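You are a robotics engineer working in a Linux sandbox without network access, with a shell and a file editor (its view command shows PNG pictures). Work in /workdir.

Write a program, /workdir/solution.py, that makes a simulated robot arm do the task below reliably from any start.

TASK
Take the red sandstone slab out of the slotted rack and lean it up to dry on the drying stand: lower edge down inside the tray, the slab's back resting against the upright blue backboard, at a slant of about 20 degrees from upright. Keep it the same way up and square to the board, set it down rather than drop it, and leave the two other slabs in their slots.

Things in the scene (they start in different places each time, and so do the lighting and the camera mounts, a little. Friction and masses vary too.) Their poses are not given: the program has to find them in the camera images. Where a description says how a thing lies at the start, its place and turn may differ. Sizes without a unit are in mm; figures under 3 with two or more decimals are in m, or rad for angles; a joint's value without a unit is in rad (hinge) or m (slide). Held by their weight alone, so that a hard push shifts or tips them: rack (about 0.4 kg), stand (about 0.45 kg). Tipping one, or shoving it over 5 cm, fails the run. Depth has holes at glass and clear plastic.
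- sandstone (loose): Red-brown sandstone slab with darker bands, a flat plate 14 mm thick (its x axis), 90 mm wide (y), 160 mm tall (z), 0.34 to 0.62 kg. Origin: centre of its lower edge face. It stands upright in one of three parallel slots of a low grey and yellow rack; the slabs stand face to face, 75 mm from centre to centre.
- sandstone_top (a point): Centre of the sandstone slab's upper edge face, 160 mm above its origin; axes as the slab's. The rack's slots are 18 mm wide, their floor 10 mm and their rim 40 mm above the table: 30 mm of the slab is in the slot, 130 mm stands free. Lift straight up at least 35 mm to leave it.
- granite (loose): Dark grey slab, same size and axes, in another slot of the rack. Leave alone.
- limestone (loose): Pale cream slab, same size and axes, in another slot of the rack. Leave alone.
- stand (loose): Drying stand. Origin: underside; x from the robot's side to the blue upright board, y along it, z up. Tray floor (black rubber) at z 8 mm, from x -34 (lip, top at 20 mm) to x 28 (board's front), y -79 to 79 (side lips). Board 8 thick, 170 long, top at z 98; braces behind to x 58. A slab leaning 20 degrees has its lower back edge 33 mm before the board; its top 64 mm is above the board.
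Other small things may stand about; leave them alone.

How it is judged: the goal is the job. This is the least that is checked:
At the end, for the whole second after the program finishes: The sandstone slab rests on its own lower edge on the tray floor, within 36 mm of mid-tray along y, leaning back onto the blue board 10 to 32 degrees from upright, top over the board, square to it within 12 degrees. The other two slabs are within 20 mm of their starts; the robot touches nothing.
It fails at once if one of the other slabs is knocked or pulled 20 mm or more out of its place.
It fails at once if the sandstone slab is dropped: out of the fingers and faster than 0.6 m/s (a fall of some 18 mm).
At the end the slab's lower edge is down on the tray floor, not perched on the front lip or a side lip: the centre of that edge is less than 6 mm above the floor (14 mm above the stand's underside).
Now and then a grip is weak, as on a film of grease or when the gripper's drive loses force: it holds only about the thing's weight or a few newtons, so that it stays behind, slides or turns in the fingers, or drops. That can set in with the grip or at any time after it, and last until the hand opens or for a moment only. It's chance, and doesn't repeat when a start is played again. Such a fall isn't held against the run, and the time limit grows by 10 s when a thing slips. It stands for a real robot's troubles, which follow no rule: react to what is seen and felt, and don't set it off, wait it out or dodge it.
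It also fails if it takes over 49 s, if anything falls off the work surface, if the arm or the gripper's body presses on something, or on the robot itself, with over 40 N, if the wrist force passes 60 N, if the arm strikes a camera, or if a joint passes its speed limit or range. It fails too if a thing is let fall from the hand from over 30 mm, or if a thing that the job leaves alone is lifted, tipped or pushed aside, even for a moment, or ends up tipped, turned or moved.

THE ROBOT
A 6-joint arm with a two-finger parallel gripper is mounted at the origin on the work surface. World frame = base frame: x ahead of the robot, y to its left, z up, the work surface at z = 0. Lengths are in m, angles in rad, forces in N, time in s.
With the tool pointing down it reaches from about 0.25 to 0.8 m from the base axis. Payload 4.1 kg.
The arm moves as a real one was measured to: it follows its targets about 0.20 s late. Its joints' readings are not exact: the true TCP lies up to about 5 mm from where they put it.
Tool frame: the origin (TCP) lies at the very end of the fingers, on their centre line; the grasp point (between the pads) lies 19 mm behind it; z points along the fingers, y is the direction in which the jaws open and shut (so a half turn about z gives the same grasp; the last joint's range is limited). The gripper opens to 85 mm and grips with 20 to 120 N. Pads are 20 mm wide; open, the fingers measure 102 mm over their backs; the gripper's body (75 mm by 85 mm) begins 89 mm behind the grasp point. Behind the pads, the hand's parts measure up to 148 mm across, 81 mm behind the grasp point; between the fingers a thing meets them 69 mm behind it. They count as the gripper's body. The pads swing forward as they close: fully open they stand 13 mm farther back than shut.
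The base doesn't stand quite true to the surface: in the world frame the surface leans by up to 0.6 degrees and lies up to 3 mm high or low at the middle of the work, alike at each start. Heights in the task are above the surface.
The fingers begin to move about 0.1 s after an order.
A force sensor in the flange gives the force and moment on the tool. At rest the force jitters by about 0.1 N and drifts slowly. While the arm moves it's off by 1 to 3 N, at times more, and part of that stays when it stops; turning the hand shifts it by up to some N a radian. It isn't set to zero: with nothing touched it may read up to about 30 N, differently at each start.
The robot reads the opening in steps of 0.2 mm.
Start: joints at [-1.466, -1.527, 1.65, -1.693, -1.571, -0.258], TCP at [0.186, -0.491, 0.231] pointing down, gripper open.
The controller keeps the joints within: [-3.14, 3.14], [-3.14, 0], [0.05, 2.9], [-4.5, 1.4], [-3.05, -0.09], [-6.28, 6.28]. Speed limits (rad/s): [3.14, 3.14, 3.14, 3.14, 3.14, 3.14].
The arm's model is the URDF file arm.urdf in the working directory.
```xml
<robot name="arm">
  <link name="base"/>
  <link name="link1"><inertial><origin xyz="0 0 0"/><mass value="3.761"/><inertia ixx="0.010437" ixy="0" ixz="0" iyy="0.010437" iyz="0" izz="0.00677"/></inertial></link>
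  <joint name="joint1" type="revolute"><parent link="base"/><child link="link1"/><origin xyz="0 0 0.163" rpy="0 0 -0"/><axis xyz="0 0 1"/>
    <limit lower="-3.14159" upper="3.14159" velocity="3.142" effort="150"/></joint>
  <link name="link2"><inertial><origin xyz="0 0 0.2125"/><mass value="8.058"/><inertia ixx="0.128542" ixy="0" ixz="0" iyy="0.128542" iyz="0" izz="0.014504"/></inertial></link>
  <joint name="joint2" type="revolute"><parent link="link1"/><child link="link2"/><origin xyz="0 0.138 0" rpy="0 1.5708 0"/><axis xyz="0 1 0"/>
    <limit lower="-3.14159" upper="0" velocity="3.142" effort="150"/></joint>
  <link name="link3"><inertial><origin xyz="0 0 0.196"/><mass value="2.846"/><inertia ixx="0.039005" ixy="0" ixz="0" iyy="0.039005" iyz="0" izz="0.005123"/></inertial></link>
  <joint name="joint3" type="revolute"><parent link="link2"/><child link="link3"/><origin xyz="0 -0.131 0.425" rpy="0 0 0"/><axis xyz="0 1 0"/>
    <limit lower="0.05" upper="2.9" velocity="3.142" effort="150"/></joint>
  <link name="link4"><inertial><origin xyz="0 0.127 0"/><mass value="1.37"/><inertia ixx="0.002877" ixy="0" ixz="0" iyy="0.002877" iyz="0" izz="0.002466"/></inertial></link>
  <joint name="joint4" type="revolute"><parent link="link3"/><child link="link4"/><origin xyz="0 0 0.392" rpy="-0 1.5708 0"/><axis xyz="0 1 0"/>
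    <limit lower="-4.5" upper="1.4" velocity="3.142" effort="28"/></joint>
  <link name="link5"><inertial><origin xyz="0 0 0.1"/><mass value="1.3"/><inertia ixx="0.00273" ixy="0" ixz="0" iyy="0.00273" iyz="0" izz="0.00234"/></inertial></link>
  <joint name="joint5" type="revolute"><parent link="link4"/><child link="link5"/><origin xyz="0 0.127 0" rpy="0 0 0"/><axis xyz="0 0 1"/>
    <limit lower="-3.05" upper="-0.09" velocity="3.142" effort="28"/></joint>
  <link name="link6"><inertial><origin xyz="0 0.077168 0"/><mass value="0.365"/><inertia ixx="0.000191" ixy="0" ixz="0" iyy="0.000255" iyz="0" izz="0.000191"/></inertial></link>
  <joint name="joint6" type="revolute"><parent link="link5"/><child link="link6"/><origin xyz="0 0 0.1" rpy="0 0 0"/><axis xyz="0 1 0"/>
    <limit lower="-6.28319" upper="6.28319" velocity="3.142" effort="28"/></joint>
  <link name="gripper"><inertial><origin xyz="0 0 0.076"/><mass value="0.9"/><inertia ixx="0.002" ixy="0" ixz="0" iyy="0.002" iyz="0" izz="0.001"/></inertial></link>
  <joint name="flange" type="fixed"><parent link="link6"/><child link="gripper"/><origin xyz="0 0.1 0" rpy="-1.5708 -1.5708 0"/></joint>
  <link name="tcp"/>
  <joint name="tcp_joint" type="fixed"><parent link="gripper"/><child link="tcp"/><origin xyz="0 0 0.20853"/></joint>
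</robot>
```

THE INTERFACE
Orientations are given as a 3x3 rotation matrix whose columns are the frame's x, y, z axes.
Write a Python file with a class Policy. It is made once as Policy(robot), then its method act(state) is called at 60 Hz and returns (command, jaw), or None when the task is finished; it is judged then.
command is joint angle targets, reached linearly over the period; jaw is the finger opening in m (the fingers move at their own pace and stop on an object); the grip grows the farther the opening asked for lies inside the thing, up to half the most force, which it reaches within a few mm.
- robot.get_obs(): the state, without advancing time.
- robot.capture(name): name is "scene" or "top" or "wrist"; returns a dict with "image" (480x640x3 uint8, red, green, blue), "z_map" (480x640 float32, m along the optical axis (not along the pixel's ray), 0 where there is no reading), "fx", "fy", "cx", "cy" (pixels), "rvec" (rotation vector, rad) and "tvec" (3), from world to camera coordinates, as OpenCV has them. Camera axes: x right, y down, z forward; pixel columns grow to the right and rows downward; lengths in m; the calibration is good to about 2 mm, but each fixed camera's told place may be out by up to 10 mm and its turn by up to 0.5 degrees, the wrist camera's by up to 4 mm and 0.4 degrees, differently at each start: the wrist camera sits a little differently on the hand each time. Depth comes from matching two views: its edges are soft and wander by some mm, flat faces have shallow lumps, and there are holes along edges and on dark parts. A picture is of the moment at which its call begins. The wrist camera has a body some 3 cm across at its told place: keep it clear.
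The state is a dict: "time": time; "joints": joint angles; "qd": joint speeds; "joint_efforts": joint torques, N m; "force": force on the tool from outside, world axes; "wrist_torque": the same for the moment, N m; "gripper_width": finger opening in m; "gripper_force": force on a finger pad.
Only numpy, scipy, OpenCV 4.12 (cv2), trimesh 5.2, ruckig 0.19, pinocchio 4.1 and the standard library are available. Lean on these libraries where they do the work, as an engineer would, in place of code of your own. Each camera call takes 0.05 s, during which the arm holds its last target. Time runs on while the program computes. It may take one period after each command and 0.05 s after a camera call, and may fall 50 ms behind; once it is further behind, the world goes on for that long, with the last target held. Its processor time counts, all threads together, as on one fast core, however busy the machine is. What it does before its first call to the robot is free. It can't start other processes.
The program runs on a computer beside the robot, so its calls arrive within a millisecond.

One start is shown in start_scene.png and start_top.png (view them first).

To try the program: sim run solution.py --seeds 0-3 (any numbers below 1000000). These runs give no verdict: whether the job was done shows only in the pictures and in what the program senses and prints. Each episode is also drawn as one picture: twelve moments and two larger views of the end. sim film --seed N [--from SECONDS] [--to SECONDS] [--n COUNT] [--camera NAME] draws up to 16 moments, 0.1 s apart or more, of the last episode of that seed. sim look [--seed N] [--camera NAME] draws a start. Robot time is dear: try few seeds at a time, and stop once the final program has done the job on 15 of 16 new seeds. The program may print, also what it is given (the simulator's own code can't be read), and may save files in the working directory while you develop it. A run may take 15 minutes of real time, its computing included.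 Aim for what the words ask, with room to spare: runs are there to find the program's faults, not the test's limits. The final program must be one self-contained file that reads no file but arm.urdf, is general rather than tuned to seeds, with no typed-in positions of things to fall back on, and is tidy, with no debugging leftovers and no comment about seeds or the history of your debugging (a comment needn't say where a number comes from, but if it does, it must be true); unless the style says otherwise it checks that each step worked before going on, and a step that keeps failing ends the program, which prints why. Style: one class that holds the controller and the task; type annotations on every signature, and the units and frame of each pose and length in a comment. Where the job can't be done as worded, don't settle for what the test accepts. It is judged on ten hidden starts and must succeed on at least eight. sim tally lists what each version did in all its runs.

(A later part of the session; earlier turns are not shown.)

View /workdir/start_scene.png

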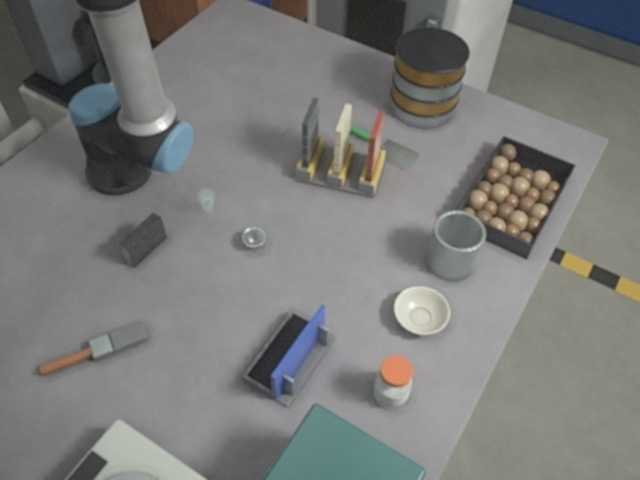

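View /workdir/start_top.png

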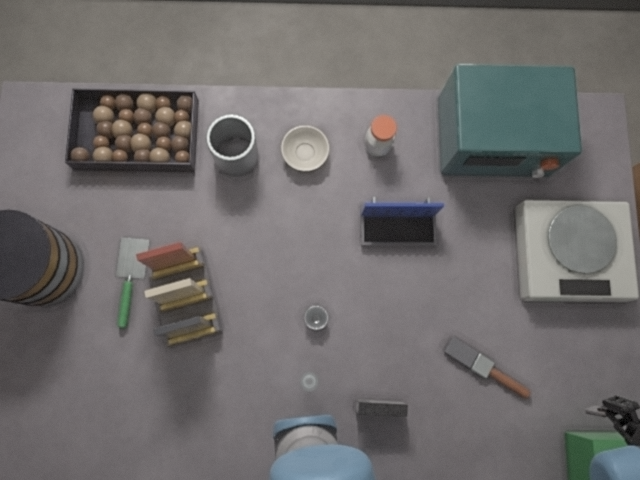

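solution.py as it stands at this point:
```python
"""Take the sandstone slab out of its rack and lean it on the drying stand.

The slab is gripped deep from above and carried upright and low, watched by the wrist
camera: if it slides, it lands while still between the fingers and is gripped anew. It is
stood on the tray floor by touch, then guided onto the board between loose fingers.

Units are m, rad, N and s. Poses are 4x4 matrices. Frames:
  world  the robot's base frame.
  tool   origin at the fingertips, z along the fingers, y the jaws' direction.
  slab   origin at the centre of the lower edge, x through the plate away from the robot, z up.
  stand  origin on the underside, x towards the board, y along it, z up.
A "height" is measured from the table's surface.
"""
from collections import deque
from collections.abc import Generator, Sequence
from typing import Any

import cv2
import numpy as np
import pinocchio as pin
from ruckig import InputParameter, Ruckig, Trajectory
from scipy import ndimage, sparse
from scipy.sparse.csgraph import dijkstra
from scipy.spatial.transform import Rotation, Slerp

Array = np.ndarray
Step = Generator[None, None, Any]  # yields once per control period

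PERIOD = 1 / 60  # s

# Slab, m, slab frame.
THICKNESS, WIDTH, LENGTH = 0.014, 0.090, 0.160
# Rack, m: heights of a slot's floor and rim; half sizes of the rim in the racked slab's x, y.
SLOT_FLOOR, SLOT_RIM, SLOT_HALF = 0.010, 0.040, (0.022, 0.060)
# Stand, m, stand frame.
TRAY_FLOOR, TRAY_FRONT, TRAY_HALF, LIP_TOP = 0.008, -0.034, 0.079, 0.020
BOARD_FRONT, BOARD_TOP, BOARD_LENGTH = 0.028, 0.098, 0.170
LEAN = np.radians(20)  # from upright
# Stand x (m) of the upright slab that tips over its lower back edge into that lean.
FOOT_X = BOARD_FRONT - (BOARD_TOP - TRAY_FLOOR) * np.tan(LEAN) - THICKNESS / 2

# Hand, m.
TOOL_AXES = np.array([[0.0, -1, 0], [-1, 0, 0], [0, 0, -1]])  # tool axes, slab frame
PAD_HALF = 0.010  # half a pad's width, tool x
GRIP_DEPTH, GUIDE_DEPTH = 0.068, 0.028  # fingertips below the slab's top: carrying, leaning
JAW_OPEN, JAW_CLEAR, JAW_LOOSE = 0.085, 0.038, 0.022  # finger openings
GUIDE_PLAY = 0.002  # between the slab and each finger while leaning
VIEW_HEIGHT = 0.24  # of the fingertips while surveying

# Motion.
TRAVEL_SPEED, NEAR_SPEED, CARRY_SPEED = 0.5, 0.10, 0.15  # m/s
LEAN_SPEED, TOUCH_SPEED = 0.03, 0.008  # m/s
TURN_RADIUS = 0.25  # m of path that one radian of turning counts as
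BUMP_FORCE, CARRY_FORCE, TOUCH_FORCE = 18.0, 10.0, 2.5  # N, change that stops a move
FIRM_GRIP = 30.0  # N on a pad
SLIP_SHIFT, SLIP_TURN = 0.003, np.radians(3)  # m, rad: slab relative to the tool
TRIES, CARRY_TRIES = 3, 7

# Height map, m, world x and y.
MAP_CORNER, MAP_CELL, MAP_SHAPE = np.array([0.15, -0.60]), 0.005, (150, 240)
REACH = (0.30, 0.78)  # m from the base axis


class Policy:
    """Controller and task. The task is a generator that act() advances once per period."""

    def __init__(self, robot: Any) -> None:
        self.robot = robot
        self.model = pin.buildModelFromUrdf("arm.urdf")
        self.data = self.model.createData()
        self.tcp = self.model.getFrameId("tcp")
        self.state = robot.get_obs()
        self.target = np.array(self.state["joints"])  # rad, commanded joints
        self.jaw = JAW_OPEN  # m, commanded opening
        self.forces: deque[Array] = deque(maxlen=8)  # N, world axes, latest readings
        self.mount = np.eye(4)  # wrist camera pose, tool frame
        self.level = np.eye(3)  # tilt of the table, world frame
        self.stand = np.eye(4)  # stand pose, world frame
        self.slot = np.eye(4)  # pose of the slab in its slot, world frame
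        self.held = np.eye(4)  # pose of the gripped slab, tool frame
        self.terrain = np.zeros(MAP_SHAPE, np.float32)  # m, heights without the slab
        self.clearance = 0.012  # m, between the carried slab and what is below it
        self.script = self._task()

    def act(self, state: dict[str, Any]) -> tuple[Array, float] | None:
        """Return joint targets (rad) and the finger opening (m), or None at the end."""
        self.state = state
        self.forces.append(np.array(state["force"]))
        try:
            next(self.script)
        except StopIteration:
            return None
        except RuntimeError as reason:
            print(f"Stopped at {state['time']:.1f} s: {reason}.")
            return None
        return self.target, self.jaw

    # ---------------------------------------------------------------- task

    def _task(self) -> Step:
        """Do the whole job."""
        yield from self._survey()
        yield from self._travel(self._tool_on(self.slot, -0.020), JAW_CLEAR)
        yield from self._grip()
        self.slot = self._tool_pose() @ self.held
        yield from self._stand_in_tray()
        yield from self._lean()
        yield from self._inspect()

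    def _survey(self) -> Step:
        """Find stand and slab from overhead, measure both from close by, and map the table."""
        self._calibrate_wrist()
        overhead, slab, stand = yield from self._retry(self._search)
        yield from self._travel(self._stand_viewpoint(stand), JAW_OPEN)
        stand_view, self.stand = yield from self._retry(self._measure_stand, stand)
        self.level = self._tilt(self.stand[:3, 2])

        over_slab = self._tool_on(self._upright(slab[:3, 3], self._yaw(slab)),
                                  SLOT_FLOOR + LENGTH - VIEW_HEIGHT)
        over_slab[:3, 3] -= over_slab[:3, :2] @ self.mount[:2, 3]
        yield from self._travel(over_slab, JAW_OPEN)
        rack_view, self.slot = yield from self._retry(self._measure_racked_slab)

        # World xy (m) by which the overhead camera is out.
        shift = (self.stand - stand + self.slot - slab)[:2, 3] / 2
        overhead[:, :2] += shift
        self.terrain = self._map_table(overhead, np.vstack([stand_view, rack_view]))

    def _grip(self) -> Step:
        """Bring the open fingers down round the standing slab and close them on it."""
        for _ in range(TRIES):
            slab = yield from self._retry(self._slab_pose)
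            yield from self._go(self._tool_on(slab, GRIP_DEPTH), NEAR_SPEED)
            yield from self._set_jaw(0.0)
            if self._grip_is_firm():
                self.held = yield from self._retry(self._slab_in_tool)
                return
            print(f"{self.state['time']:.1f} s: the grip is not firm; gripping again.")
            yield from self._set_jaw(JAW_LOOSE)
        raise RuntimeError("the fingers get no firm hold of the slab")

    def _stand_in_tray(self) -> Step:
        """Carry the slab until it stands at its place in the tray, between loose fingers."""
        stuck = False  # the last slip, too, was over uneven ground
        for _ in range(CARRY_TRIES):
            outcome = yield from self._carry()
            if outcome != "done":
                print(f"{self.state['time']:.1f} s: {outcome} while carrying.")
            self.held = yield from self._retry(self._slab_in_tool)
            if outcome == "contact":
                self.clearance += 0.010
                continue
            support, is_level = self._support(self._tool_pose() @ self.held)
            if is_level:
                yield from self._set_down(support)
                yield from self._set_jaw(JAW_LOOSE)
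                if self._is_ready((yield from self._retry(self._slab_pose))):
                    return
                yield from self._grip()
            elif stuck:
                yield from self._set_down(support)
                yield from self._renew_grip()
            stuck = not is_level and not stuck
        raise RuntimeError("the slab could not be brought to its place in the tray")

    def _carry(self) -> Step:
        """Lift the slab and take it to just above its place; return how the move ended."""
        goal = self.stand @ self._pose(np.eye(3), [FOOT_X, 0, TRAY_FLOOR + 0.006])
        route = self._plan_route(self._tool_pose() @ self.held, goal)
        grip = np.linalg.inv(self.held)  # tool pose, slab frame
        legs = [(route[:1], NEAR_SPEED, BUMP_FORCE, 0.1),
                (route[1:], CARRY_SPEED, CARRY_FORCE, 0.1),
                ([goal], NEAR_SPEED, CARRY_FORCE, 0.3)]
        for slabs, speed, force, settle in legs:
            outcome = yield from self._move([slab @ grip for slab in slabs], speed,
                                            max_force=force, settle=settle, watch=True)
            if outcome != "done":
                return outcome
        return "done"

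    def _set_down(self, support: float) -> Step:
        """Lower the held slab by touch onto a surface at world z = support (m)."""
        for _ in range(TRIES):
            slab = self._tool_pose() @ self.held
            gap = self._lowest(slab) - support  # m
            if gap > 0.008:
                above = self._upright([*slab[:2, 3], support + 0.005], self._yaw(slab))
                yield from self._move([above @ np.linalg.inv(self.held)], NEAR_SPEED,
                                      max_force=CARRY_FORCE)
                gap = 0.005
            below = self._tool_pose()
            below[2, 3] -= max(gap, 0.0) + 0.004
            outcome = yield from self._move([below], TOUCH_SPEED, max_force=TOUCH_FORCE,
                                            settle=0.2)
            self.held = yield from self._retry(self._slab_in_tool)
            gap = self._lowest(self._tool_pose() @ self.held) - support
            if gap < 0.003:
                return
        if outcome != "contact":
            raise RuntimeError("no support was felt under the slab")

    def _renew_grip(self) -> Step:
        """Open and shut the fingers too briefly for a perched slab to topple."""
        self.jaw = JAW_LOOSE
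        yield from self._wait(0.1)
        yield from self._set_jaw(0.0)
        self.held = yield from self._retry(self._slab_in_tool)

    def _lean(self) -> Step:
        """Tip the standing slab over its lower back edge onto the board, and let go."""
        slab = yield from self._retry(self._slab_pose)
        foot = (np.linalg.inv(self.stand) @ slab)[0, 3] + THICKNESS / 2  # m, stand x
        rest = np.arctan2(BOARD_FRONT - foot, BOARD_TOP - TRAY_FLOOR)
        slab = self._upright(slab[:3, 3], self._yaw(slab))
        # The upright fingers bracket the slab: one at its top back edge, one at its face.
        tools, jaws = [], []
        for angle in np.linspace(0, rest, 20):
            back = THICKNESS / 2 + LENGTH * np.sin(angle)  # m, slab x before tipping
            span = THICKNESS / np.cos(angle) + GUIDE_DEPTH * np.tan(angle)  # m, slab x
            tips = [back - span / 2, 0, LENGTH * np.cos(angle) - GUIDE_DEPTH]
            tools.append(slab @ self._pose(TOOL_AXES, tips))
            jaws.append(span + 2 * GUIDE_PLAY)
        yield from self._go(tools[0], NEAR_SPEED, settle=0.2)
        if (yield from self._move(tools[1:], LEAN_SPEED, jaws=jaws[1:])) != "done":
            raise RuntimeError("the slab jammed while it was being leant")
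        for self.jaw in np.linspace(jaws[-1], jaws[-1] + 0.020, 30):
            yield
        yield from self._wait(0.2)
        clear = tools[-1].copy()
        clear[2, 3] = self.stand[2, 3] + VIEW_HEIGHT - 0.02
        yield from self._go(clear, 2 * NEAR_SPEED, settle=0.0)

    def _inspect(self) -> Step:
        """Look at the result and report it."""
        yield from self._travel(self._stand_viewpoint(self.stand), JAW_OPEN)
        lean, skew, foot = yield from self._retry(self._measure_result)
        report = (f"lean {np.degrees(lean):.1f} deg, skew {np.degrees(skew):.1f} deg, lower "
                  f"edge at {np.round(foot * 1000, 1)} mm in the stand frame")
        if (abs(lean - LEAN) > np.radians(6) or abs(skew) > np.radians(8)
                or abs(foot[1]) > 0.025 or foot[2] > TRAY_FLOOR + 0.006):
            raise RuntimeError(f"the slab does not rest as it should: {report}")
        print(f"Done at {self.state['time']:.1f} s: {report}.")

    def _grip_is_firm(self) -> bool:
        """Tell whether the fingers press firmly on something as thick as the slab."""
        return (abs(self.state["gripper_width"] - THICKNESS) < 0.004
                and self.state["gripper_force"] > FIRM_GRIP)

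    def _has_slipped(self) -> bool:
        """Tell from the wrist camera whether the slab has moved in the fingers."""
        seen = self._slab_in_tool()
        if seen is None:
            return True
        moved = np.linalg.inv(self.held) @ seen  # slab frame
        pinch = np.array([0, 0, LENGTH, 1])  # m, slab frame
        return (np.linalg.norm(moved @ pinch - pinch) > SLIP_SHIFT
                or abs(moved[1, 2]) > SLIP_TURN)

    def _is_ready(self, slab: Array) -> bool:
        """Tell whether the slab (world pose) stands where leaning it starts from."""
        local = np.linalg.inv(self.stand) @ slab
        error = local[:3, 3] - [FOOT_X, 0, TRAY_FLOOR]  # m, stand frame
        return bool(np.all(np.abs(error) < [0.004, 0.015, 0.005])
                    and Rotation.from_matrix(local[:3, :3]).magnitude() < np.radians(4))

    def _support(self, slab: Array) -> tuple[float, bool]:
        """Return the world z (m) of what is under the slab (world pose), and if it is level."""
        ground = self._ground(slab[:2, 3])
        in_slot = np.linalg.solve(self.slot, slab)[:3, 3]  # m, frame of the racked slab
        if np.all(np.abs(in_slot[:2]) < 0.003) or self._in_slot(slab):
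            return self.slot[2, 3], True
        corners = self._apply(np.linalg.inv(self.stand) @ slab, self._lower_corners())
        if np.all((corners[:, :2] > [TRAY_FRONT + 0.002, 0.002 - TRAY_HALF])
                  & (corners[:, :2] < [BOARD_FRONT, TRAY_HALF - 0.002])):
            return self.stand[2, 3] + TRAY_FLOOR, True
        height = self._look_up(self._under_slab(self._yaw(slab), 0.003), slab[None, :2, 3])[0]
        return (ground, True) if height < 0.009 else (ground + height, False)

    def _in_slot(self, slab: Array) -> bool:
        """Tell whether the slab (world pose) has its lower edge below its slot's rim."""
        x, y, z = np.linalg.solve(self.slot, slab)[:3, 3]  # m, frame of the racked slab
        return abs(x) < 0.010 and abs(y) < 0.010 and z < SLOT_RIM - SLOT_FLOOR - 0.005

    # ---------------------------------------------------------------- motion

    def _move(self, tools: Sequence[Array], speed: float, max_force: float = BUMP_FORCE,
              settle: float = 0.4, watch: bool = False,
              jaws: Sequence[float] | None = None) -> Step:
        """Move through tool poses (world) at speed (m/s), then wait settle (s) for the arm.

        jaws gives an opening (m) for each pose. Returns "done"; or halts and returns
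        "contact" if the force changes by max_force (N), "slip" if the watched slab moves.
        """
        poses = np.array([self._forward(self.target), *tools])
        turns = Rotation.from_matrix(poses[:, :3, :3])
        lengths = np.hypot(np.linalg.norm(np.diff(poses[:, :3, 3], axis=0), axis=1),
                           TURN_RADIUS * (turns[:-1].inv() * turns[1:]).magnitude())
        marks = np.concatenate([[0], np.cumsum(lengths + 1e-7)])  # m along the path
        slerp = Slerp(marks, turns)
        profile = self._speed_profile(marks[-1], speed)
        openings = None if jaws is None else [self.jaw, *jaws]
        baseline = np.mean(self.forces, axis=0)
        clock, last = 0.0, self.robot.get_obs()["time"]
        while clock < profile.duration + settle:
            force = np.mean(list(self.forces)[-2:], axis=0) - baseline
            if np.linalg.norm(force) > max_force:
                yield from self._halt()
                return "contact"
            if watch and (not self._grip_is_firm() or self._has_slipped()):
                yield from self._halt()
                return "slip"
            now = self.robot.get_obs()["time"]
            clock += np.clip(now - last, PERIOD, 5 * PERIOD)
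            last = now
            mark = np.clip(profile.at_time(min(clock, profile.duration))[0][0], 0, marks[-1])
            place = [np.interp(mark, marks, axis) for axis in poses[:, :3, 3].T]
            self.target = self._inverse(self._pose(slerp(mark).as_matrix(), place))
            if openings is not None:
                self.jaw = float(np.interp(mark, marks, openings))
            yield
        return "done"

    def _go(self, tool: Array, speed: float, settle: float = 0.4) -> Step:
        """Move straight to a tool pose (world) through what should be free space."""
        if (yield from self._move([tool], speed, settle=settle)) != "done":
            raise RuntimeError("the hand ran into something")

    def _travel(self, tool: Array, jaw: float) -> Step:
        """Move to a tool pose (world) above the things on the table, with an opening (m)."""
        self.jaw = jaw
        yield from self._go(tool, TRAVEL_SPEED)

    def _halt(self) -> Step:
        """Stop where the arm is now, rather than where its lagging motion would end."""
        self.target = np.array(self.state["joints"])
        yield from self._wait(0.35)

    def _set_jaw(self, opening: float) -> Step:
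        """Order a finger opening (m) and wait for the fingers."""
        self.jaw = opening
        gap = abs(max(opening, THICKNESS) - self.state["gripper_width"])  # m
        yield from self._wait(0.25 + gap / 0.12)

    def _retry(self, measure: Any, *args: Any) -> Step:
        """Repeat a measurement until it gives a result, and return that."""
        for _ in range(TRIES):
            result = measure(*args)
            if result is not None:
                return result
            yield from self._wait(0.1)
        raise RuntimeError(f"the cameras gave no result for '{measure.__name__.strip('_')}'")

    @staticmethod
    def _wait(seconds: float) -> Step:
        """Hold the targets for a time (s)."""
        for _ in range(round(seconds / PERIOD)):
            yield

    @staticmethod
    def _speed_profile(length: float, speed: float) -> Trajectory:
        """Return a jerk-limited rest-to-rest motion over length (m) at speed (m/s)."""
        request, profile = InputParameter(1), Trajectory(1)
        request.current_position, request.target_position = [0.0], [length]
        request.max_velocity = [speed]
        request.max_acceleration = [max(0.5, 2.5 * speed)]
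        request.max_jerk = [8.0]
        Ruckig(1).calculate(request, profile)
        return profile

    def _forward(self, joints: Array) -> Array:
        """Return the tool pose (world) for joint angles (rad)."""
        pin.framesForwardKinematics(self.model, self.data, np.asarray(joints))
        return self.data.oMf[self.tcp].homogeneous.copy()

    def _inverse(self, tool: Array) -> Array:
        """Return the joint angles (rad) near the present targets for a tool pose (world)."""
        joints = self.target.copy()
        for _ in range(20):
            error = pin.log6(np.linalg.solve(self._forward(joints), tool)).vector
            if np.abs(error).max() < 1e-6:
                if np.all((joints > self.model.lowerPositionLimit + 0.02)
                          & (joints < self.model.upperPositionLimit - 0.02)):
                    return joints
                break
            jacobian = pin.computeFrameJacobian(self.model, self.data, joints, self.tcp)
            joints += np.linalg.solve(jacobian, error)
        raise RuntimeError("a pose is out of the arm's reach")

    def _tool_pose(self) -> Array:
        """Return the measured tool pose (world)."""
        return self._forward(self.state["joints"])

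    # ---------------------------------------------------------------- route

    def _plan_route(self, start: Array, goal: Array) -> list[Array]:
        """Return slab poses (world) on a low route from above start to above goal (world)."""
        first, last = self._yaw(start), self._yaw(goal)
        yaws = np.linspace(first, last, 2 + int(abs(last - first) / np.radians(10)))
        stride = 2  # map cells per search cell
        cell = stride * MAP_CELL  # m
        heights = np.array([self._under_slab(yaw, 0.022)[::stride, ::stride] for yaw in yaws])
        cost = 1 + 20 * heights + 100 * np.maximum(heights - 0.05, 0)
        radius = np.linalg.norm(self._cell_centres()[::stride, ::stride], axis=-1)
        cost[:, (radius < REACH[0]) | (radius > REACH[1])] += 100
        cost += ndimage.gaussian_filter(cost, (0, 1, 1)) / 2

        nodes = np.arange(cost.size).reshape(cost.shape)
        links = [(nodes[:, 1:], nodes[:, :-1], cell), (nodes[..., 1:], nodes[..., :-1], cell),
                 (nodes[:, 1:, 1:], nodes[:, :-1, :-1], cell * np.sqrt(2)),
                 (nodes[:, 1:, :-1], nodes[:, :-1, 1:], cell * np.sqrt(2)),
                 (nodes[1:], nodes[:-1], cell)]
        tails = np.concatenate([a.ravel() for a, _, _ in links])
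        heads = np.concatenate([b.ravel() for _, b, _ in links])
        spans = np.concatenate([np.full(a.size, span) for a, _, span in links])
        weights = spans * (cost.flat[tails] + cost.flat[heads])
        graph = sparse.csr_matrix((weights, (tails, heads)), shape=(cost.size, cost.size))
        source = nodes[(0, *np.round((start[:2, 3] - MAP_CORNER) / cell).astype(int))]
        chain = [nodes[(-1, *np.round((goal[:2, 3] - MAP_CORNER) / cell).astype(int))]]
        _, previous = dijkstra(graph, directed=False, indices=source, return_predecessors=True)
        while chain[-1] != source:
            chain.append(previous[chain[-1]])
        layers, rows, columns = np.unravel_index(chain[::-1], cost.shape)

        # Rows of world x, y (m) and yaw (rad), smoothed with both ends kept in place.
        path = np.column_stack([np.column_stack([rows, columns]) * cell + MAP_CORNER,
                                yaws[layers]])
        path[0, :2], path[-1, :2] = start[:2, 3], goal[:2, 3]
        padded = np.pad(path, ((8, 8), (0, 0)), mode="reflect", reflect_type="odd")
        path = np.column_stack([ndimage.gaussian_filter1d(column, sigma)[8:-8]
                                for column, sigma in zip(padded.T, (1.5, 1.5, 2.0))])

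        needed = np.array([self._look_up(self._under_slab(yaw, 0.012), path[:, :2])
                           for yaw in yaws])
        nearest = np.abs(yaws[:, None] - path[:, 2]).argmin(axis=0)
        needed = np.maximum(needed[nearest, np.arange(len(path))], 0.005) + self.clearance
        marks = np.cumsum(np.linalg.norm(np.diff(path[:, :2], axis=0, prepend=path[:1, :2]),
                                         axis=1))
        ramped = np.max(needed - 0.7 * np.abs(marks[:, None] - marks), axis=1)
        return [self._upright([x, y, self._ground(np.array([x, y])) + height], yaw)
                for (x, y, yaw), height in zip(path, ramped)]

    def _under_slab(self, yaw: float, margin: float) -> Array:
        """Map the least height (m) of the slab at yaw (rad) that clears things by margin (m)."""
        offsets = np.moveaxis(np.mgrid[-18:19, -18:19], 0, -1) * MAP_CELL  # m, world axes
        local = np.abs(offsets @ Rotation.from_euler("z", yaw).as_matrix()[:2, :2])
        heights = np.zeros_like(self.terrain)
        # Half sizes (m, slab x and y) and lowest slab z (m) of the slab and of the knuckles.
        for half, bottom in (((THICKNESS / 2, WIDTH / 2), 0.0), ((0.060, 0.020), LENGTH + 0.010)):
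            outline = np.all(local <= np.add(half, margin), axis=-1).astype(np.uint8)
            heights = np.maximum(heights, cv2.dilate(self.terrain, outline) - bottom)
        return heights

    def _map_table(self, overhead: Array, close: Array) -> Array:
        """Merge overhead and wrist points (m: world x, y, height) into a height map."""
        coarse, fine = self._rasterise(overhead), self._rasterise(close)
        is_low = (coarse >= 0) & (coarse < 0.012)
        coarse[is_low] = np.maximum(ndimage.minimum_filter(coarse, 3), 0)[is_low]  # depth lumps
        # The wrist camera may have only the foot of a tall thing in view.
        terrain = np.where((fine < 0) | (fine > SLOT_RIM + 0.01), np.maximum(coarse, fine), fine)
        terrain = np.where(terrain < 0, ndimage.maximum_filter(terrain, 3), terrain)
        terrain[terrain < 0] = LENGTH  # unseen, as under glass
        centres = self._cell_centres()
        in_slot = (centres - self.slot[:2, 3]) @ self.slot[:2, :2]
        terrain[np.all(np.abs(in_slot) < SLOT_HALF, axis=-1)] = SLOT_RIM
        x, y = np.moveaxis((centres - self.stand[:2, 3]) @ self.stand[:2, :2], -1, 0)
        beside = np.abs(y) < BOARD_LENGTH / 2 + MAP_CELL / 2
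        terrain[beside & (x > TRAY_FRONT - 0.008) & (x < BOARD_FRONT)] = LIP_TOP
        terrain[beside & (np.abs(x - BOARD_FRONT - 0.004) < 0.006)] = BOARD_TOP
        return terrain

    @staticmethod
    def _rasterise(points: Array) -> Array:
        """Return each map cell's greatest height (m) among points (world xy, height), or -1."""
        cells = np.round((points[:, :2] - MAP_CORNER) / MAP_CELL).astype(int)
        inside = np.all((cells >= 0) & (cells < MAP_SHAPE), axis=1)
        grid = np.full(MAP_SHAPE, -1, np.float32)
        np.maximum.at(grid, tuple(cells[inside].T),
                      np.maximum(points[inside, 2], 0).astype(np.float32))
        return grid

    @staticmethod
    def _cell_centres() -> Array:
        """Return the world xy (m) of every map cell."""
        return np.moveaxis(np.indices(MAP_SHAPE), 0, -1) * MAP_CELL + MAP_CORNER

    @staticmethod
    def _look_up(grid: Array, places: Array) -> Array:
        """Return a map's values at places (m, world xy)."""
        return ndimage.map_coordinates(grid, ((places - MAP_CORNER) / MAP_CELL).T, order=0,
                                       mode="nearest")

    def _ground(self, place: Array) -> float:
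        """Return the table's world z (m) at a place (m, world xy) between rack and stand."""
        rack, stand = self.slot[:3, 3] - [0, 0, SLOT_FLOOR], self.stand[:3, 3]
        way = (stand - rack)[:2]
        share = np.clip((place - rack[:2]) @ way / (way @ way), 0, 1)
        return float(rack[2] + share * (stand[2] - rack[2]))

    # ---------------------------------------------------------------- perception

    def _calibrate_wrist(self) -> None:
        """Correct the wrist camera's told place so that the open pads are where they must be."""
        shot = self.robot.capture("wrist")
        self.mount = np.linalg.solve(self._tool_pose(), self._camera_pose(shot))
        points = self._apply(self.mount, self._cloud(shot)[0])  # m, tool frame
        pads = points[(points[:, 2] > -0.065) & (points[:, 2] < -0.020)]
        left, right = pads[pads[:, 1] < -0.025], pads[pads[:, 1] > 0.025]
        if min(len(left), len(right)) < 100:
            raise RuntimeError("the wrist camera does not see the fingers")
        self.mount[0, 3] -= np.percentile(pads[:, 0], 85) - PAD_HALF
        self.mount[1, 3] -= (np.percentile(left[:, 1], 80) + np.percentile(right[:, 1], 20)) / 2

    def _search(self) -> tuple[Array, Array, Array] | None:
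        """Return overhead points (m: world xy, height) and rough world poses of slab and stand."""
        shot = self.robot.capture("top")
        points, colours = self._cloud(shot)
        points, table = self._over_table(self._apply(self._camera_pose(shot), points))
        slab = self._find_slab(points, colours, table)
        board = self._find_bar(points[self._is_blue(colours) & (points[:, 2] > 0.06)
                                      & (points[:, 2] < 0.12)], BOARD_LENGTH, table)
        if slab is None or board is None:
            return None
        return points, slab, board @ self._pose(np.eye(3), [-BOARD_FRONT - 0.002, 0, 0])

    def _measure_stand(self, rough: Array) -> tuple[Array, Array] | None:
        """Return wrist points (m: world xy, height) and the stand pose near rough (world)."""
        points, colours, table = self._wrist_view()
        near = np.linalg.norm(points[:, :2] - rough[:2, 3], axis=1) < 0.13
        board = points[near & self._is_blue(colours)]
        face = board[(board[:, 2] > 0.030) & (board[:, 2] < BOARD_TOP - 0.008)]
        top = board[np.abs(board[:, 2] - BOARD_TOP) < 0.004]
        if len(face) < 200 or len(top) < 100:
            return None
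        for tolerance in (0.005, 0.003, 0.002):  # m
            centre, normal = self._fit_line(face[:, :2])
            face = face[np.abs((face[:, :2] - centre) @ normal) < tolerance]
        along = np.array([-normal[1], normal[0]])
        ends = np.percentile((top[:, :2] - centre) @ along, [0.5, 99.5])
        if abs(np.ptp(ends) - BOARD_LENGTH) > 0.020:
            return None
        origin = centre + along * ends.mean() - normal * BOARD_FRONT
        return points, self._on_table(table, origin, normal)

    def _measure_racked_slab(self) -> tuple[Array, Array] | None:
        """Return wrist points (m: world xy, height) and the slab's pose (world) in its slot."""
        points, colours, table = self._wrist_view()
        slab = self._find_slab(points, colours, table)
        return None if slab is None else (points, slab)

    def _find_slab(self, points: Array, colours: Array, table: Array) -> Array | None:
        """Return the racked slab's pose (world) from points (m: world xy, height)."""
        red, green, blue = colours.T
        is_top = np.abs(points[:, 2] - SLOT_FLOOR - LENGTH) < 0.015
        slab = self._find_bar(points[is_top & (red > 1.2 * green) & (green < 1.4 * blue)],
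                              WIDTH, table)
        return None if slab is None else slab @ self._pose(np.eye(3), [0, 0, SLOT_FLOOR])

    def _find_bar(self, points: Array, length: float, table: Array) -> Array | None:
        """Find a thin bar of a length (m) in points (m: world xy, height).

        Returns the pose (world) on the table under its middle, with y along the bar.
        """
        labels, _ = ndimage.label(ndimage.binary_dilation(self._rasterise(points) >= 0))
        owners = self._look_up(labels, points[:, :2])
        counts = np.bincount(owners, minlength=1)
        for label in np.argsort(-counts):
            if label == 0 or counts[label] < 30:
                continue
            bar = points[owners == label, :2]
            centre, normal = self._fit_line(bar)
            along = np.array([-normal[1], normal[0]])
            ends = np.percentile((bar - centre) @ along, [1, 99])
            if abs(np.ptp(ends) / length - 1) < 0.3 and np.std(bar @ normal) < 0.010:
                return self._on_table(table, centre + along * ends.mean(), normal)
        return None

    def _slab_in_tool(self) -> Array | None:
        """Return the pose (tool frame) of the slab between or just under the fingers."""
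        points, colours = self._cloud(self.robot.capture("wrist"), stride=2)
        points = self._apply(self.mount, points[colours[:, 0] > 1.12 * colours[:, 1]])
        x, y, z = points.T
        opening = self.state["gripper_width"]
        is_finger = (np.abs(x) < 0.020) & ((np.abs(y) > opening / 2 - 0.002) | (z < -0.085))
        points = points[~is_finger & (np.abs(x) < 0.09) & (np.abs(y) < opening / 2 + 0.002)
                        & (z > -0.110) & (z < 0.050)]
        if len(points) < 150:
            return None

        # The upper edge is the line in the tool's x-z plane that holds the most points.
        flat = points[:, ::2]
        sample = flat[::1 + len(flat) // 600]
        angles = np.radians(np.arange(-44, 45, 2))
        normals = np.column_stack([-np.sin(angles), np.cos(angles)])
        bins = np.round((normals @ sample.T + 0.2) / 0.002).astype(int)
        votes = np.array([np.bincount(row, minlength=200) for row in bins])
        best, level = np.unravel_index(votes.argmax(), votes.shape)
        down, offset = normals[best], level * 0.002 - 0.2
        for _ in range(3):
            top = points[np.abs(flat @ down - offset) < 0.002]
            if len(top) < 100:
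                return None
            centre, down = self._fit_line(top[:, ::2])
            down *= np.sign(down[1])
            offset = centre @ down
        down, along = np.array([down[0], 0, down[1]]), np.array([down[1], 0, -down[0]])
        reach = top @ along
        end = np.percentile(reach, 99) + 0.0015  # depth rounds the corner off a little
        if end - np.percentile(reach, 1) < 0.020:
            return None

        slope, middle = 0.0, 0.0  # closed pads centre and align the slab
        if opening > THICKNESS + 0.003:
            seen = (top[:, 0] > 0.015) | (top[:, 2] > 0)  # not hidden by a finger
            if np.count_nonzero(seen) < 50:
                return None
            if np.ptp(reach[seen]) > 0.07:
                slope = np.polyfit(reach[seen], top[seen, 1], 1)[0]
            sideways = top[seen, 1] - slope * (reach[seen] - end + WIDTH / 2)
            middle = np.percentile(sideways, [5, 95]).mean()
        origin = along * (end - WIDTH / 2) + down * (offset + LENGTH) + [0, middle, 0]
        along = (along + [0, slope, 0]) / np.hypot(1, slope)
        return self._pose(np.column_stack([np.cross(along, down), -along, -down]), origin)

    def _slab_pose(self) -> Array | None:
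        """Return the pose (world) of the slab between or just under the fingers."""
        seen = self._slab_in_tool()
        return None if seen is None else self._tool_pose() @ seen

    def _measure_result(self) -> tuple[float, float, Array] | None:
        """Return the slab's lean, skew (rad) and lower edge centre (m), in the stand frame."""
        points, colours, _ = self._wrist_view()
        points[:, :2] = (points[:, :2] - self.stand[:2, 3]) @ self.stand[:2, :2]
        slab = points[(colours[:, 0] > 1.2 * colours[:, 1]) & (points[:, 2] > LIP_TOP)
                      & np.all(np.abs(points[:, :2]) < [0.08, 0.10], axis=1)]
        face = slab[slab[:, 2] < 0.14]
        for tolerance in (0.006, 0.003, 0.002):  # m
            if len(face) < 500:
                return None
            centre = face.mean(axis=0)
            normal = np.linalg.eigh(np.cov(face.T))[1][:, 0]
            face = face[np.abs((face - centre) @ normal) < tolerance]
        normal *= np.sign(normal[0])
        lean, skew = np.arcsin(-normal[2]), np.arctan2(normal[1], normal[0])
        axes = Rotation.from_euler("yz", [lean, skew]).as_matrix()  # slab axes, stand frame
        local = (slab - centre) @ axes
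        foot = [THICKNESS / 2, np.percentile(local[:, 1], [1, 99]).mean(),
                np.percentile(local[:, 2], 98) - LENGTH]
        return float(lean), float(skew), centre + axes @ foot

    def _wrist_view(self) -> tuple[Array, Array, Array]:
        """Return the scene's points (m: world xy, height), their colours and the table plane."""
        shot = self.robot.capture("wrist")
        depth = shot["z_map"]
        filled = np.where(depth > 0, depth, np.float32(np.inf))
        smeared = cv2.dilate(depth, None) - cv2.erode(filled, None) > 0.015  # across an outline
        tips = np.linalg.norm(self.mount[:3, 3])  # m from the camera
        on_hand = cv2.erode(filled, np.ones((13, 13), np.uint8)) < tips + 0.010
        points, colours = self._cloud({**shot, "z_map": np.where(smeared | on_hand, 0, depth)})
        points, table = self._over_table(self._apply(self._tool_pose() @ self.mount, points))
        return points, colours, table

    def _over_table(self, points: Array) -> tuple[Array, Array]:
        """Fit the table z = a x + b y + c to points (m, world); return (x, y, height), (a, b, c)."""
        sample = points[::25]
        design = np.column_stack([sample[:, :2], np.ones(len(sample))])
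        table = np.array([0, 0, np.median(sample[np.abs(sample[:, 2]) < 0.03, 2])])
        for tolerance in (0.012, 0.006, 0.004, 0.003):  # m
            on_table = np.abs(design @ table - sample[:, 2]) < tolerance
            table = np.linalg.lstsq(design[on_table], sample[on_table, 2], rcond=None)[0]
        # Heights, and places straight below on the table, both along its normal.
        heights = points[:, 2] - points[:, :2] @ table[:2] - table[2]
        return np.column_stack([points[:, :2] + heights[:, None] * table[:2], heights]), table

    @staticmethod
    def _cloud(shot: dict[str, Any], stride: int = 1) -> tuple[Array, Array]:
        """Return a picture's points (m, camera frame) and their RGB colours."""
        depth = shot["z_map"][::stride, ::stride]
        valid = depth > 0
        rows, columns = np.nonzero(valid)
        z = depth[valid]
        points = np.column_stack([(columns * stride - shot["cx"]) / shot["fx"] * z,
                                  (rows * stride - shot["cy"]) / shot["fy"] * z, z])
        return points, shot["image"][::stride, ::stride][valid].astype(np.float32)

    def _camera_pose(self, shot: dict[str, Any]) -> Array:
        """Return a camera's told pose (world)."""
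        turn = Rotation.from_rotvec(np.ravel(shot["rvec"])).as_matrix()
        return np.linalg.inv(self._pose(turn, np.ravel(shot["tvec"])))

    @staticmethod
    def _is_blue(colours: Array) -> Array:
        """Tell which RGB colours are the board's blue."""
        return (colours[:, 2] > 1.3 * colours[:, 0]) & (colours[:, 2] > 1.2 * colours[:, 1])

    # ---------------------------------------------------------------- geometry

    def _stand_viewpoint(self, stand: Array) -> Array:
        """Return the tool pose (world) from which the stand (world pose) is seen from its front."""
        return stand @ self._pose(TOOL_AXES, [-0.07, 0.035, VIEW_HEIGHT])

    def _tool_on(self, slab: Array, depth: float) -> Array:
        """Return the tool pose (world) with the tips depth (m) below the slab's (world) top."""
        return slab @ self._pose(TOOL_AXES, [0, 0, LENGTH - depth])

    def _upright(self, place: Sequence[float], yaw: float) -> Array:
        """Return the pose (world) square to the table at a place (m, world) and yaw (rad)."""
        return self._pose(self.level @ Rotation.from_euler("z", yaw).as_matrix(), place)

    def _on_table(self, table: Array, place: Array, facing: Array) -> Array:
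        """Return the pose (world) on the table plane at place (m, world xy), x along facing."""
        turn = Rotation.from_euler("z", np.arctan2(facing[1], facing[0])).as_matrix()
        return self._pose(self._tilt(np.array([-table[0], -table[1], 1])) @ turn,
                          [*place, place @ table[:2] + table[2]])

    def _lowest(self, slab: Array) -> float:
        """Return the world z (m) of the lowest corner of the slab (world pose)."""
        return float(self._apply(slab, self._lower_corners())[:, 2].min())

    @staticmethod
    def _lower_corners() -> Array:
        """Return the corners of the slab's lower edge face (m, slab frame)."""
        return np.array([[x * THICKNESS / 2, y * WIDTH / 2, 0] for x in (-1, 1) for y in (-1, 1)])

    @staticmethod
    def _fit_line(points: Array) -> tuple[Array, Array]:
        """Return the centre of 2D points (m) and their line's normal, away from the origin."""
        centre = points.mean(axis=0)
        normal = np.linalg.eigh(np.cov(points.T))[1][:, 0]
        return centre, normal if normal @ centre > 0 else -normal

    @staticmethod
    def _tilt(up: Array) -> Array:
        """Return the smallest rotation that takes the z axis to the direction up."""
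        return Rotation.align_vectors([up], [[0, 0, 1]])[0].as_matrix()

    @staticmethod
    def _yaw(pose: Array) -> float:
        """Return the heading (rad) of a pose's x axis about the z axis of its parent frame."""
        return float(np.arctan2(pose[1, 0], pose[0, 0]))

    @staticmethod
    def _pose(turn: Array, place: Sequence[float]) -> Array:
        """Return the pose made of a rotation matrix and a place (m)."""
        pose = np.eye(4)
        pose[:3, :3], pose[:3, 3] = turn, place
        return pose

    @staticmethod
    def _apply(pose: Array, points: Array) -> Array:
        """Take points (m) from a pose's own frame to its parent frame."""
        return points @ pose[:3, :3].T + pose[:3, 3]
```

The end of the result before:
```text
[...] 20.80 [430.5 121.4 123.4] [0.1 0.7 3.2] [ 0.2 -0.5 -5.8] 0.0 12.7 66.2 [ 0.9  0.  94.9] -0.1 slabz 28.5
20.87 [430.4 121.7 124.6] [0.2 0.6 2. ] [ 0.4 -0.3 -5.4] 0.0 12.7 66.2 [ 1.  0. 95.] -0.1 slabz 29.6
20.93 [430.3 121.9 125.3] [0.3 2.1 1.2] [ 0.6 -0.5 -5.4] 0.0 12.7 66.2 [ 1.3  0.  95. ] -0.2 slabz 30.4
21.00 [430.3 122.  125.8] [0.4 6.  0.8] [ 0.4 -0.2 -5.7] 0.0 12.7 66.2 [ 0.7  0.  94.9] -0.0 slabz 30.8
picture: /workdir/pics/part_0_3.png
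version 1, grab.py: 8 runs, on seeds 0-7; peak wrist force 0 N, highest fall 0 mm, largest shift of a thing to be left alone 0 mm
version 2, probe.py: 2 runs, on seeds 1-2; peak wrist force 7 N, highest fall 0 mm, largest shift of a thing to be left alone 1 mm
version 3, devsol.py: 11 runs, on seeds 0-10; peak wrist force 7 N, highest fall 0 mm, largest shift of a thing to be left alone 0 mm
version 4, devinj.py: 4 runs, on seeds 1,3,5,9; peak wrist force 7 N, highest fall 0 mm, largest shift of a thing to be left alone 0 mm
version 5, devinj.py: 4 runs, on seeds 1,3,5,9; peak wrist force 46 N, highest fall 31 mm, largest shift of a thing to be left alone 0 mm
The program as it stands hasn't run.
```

```bash
cd /workdir; python - <<'E'
s=open('solution.py').read()
def rep(a,b,n=1):
    global s
    assert s.count(a)>=1,a
    s=s.replace(a,b)
def between(a,b,new):
    global s
    i=s.index(a); j=s.index(b,i); s=s[:i]+new+s[j:]

rep("from collections.abc import Generator, Sequence","from collections.abc import Callable, Generator, Sequence")
rep("TURN_RADIUS = 0.25","BRAKING_TIME = 0.1  # s for which the arm runs on at its speed after a stop order\nTURN_RADIUS = 0.25")
rep("yield from self._retry(self._search)",'''yield from self._retry(
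            "the overhead camera finds no red slab or no blue board", self._search)''')
rep("yield from self._retry(self._measure_stand, stand)",'''yield from self._retry(
            "the wrist camera finds no board", lambda: self._measure_stand(stand))''')
rep("yield from self._retry(self._measure_racked_slab)",'''yield from self._retry(
            "the wrist camera finds no red slab in the rack", self._measure_racked_slab)''')
rep("yield from self._retry(self._measure_result)",'''yield from self._retry(
            "the slab is not seen on the stand", self._measure_result)''')
between("    def _grip(self)","    def _carry(",'''    def _grip(self) -> Step:
        """Bring the open fingers down round the standing slab and close them on it."""
        for _ in range(TRIES):
            slab = yield from self._locate_slab()
            yield from self._go(self._tool_on(slab, GRIP_DEPTH), NEAR_SPEED)
            yield from self._set_jaw(0.0)
            if self._grip_is_firm():
                yield from self._locate_slab()
                return
            print(f"{self.state['time']:.1f} s: the grip is not firm; gripping again.")
            yield from self._set_jaw(JAW_LOOSE)
        raise RuntimeError("the fingers get no firm hold of the slab")

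    def _stand_in_tray(self) -> Step:
        """Carry the slab until it stands at its place in the tray, between loose fingers."""
        carried_on = False  # after a slip over uneven ground, without a new grip
        for _ in range(CARRY_TRIES):
            outcome = yield from self._carry()
            if outcome != "done":
                print(f"{self.state['time']:.1f} s: {outcome} while carrying.")
            slab = yield from self._locate_slab()
            if outcome == "contact":
                self.clearance += 0.010
                continue
            rest, is_level = self._resting_pose(slab)
            if not is_level and not carried_on:
                carried_on = True
                continue
            carried_on = False
            gap = yield from self._set_down(rest)
            if is_level and gap < 0.004:
                yield from self._set_jaw(JAW_LOOSE)
                if self._is_ready((yield from self._locate_slab())):
                    return
                yield from self._grip()
            elif not is_level:
                yield from self._renew_grip()
        raise RuntimeError("the slab could not be brought to its place in the tray")

''')
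between("    def _set_down(","    def _lean(",'''    def _set_down(self, rest: Array) -> Step:
        """Lower the held slab towards the pose rest (world) until something carries it.

        Returns by how much (m) its lowest corner is then above that pose.
        """
        slab = self._tool_pose() @ self.held
        if self._lowest(slab) > rest[2, 3] + 0.008:
            over, near = rest.copy(), rest.copy()
            over[2, 3], near[2, 3] = slab[2, 3], rest[2, 3] + 0.005
            grip = np.linalg.inv(self.held)  # tool pose, slab frame
            yield from self._move([over @ grip, near @ grip], NEAR_SPEED, max_force=CARRY_FORCE)
            yield from self._locate_slab()
        for _ in range(TOUCH_TRIES):
            below, before = self._tool_pose(), self.held
            gap = self._lowest(below @ before) - rest[2, 3]  # m
            below[2, 3] -= np.clip(gap + 0.004, 0.006, 0.010)
            outcome = yield from self._move([below], TOUCH_SPEED, max_force=TOUCH_FORCE,
                                            settle=0.2)
            slab = yield from self._locate_slab()
            # A weak grip passes on little force, but lets the slab ride up in the fingers.
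            if outcome == "contact" or before[2, 3] - self.held[2, 3] > 0.002:
                return self._lowest(slab) - rest[2, 3]
        raise RuntimeError("no support was felt under the slab")

    def _renew_grip(self) -> Step:
        """Open and shut the fingers too briefly for a perched slab to topple."""
        self.jaw = JAW_LOOSE
        yield from self._wait(0.1)
        yield from self._set_jaw(0.0)
        yield from self._locate_slab()

    def _locate_slab(self) -> Step:
        """Measure the slab at the fingers: update self.held and return its pose (world)."""
        self.held = yield from self._retry("the slab is not at the fingers", self._slab_in_tool)
        return self._tool_pose() @ self.held

''')
rep("slab = yield from self._retry(self._slab_pose)\n        foot","slab = yield from self._locate_slab()\n        foot")
between("    def _slab_pose(","    def _measure_result","")
rep("TRIES, CARRY_TRIES = 3, 7","TRIES, TOUCH_TRIES, CARRY_TRIES = 3, 8, 8")
rep("# pose of the gripped slab, tool frame","# pose of the slab at the fingers, tool frame")
rep('''        for self.jaw in np.linspace(jaws[-1], jaws[-1] + 0.020, 30):
            yield''','''        for opening in np.linspace(jaws[-1], jaws[-1] + 0.020, 30):
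            self.jaw = float(opening)
            yield''')
rep('''return (abs(self.state["gripper_width"] - THICKNESS) < 0.004''','''return (THICKNESS / 2 < self.state["gripper_width"] < THICKNESS + 0.004''')
rep('''        pinch = np.array([0, 0, LENGTH, 1])  # m, slab frame
        return (np.linalg.norm(moved @ pinch - pinch) > SLIP_SHIFT
                or abs(moved[1, 2]) > SLIP_TURN)''','''        top = np.array([0, 0, LENGTH, 1])  # m, slab frame
        return bool(np.linalg.norm(moved @ top - top) > SLIP_SHIFT
                    or abs(moved[1, 2]) > SLIP_TURN)''')
between("    def _support(","    # ---------------------------------------------------------------- motion",'''    def _resting_pose(self, slab: Array) -> tuple[Array, bool]:
        """Return the pose (world) on what is under the slab (world), and whether that is level."""
        x, y, z = np.linalg.solve(self.slot, slab)[:3, 3]  # m, frame of the racked slab
        is_below_rim = z < SLOT_RIM - SLOT_FLOOR - 0.005
        if max(abs(x), abs(y)) < (0.010 if is_below_rim else 0.003):
            return self.slot, True
        place, yaw = slab[:2, 3], self._yaw(slab)
        corners = self._apply(np.linalg.solve(self.stand, slab), self._lower_corners())
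        if np.all((corners[:, :2] > [TRAY_FRONT + 0.002, 0.002 - TRAY_HALF])
                  & (corners[:, :2] < [BOARD_FRONT, TRAY_HALF - 0.002])):
            return self._upright([*place, self.stand[2, 3] + TRAY_FLOOR], yaw), True
        ground = self._ground(place)
        height = self._look_up(self._under_slab(yaw, 0.003), place[None])[0]  # m
        # On one corner, the slab rocks back onto its edge unless it is near toppling.
        has_landed = self._lowest(slab) < ground + 0.004 and slab[2, 2] > np.cos(np.radians(22))
        is_level = bool(height < 0.009 or has_landed)
        return self._upright([*place, ground if is_level else ground + height], yaw), is_level

''')
rep('''                yield from self._halt()
                return "contact"''','''                yield from self._halt(0.0)
                return "contact"''')
rep('''                yield from self._halt()
                return "slip"''','''                # Backing up would wedge a slab that has landed and trails behind.
                yield from self._halt(BRAKING_TIME)
                return "slip"''')
between("    def _halt(","    def _set_jaw",'''    def _halt(self, run_on: float) -> Step:
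        """Stop where the arm will be in run_on (s), short of where its lagging motion would end."""
        state = self.robot.get_obs()
        self.target = np.array(state["joints"]) + run_on * np.array(state["qd"])
        yield from self._wait(0.35)

''')
between("    def _retry(","    @staticmethod\n    def _wait",'''    def _retry(self, failure: str, measure: Callable[[], Any]) -> Step:
        """Repeat a measurement until it gives a result, and return that."""
        for _ in range(TRIES):
            result = measure()
            if result is not None:
                return result
            yield from self._wait(0.1)
        raise RuntimeError(failure)

''')
rep("(np.abs(x) < 0.09)","(np.abs(x) < 0.11)")
rep("local = np.linalg.inv(self.stand) @ slab","local = np.linalg.solve(self.stand, slab)")
rep("(np.linalg.inv(self.stand) @ slab)[0, 3]","np.linalg.solve(self.stand, slab)[0, 3]")
open('solution.py','w').write(s)
w=open('wrap.txt').read(); w=w[:w.index("    def _support")]+'''    def _resting_pose(s,slab):
        r=super()._resting_pose(slab); print('  rest',round(r[0][2,3],4),r[1],'low',round(s._lowest(slab),4),'held',(s.held[:3,3]*1e3).round(1),np.degrees(s.held[0,2]).round(1)); return r
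'''
open('wrap.txt','w').write(w)
E
sed -i "s/MODES=.*/MODES={43:('slot',.05),47:('slot',.07),52:('slot',.22),44:('goal',.075),31:('slot',-1),28:('slot',.035)}/" inj.txt
cat solution.py wrap.txt inj.txt > devinj.py; sim run devinj.py --seeds 0-1 & wait; for s in 3 4 5 9; do sim run devinj.py --seeds $s; done; sim tally
```

```text
seed 0: ran (23.83 s)
  peaks (forces smoothed over 0.04 s; joint_speed as a share of its limit): {'wrist_N': 4.92, 'joint_speed': 0.51}
  printed:
      route t=7.1 n=31 maxz=0.053
      INJECT ('slot', -1) 7.07
    7.8 s: slip while carrying.
      rest 0.0106 True low 0.0102 held [  0.4   0.  104.5] 0.1
      ready t=9.3 False [  7.7 268.2   8.3] [ -0.2   0.  -28.2]
      route t=10.4 n=31 maxz=0.053
      rest 0.0067 True low 0.012 held [ 0.1  0.  92.1] 0.1
      ready t=16.6 True [-11.1   0.4   8.6] [ 0.2  0.1 -0. ]
    Done at 22.5 s: lean 19.1 deg, skew 0.1 deg, lower edge at [-9.8  1.6 10.8] mm in the stand frame.
    data/run_244181737750.pkl
seed 1: ran (14.1 s, 0.05 s of it while the program computed)
  peaks (forces smoothed over 0.04 s; joint_speed as a share of its limit): {'wrist_N': 6.62, 'joint_speed': 0.49}
  printed:
      route t=7.8 n=43 maxz=0.051
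      INJECT ('slot', 0.05) 9.55
    10.2 s: slip while carrying.
      rest 0.0385 False low 0.0098 held [ 24.4   0.  113.8] -22.0
      route t=10.2 n=34 maxz=0.051
    11.3 s: slip while carrying.
      rest -0.0013 True low -0.0308 held [-120.3    0.   179.7] 22.6
    Stopped at 12.8 s: the slab is not at the fingers.
    data/run_227016485403.pkl
seed 0 drawn, picture: /workdir/pics/film_31_0.png
seed 1 drawn, picture: /workdir/pics/film_31_1.png
2 run
seed 3: ran (26.63 s)
  peaks (forces smoothed over 0.04 s; joint_speed as a share of its limit): {'wrist_N': 5.82, 'joint_speed': 0.6}
  printed:
      route t=7.8 n=47 maxz=0.052
      INJECT ('slot', 0.07) 9.65
    10.3 s: slip while carrying.
      rest -0.0005 True low -0.001 held [ 19.1   0.  127.6] 1.5
      ready t=11.4 False [  22.7 -306.2    1.9] [ 0.4  0.1 34.9]
      route t=12.9 n=36 maxz=0.052
      rest 0.0077 True low 0.0133 held [ 0.1  0.  91.7] 0.3
      ready t=19.3 True [-11.7  -0.5   9.4] [ 0.1  0.1 -0. ]
    Done at 25.3 s: lean 19.5 deg, skew -0.1 deg, lower edge at [-10.4   0.9  11.3] mm in the stand frame.
    data/run_295915750643.pkl
seed 3 drawn, picture: /workdir/pics/film_32_3.png
1 run
seed 4: ran (13.18 s)
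  peaks (forces smoothed over 0.04 s; joint_speed as a share of its limit): {'wrist_N': 6.66, 'joint_speed': 0.55}
  printed:
      route t=7.0 n=28 maxz=0.048
      INJECT ('slot', 0.035) 8.57
    9.2 s: slip while carrying.
      rest 0.0356 False low 0.0241 held [-19.6   0.  106.1] 11.7
      route t=9.2 n=22 maxz=0.048
    10.0 s: slip while carrying.
      rest 0.0356 False low 0.0254 held [-20.1   0.  110.2] 14.1
    Stopped at 11.9 s: the slab is not at the fingers.
    data/run_319478850847.pkl
seed 4 drawn, picture: /workdir/pics/film_33_4.png
1 run
seed 5: ran (26.05 s)
  peaks (forces smoothed over 0.04 s; joint_speed as a share of its limit): {'wrist_N': 6.53, 'joint_speed': 0.58}
  printed:
      route t=7.5 n=52 maxz=0.047
      INJECT ('slot', 0.22) 10.77
    11.4 s: slip while carrying.
      rest -0.0039 True low -0.0036 held [  1.6   0.  112.2] 0.4
      ready t=12.3 False [  46.7 -174.8    1.3] [ 0.3 -0.2 -0.1]
      route t=13.6 n=22 maxz=0.029
      rest 0.0051 True low 0.0109 held [-0.1  0.  92.1] 0.3
      ready t=18.7 True [-12.1  -0.7   8.5] [ 0.2  0.1 -0. ]
    Done at 24.7 s: lean 20.3 deg, skew 0.1 deg, lower edge at [-11.8  -0.1  10.9] mm in the stand frame.
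    data/run_363904623542.pkl
seed 5 drawn, picture: /workdir/pics/film_34_5.png
1 run
seed 9: ran (26.2 s)
  peaks (forces smoothed over 0.04 s; joint_speed as a share of its limit): {'wrist_N': 4.53, 'joint_speed': 0.45}
  printed:
      route t=7.6 n=44 maxz=0.051
      INJECT ('goal', 0.075) 11.7
    12.4 s: slip while carrying.
      rest 0.0087 True low 0.0082 held [  0.8   0.  115.6] 0.5
      ready t=13.8 False [-23.2  -5.7   7.5] [0.1 0.1 0. ]
      route t=15.1 n=3 maxz=0.033
      rest 0.0087 True low 0.0144 held [ 0.2  0.  92.2] 0.0
      ready t=18.9 True [-12.3  -0.3   7.6] [ 0.1  0.1 -0. ]
    Done at 24.9 s: lean 20.5 deg, skew 0.2 deg, lower edge at [-12.2   0.1  10.5] mm in the stand frame.
    data/run_410566901338.pkl
seed 9 drawn, picture: /workdir/pics/film_35_9.png
1 run
version 1, grab.py: 8 runs, on seeds 0-7; peak wrist force 0 N, highest fall 0 mm, largest shift of a thing to be left alone 0 mm
version 2, probe.py: 2 runs, on seeds 1-2; peak wrist force 7 N, highest fall 0 mm, largest shift of a thing to be left alone 1 mm
version 3, devsol.py: 11 runs, on seeds 0-10; peak wrist force 7 N, highest fall 0 mm, largest shift of a thing to be left alone 0 mm
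version 4, devinj.py: 4 runs, on seeds 1,3,5,9; peak wrist force 7 N, highest fall 0 mm, largest shift of a thing to be left alone 0 mm
version 5, devinj.py: 4 runs, on seeds 1,3,5,9; peak wrist force 46 N, highest fall 31 mm, largest shift of a thing to be left alone 0 mm
version 6, devinj.py: 6 runs, on seeds 0-1,3-5,9; peak wrist force 7 N, highest fall 8 mm, largest shift of a thing to be left alone 12 mm
The program as it stands hasn't run.
```

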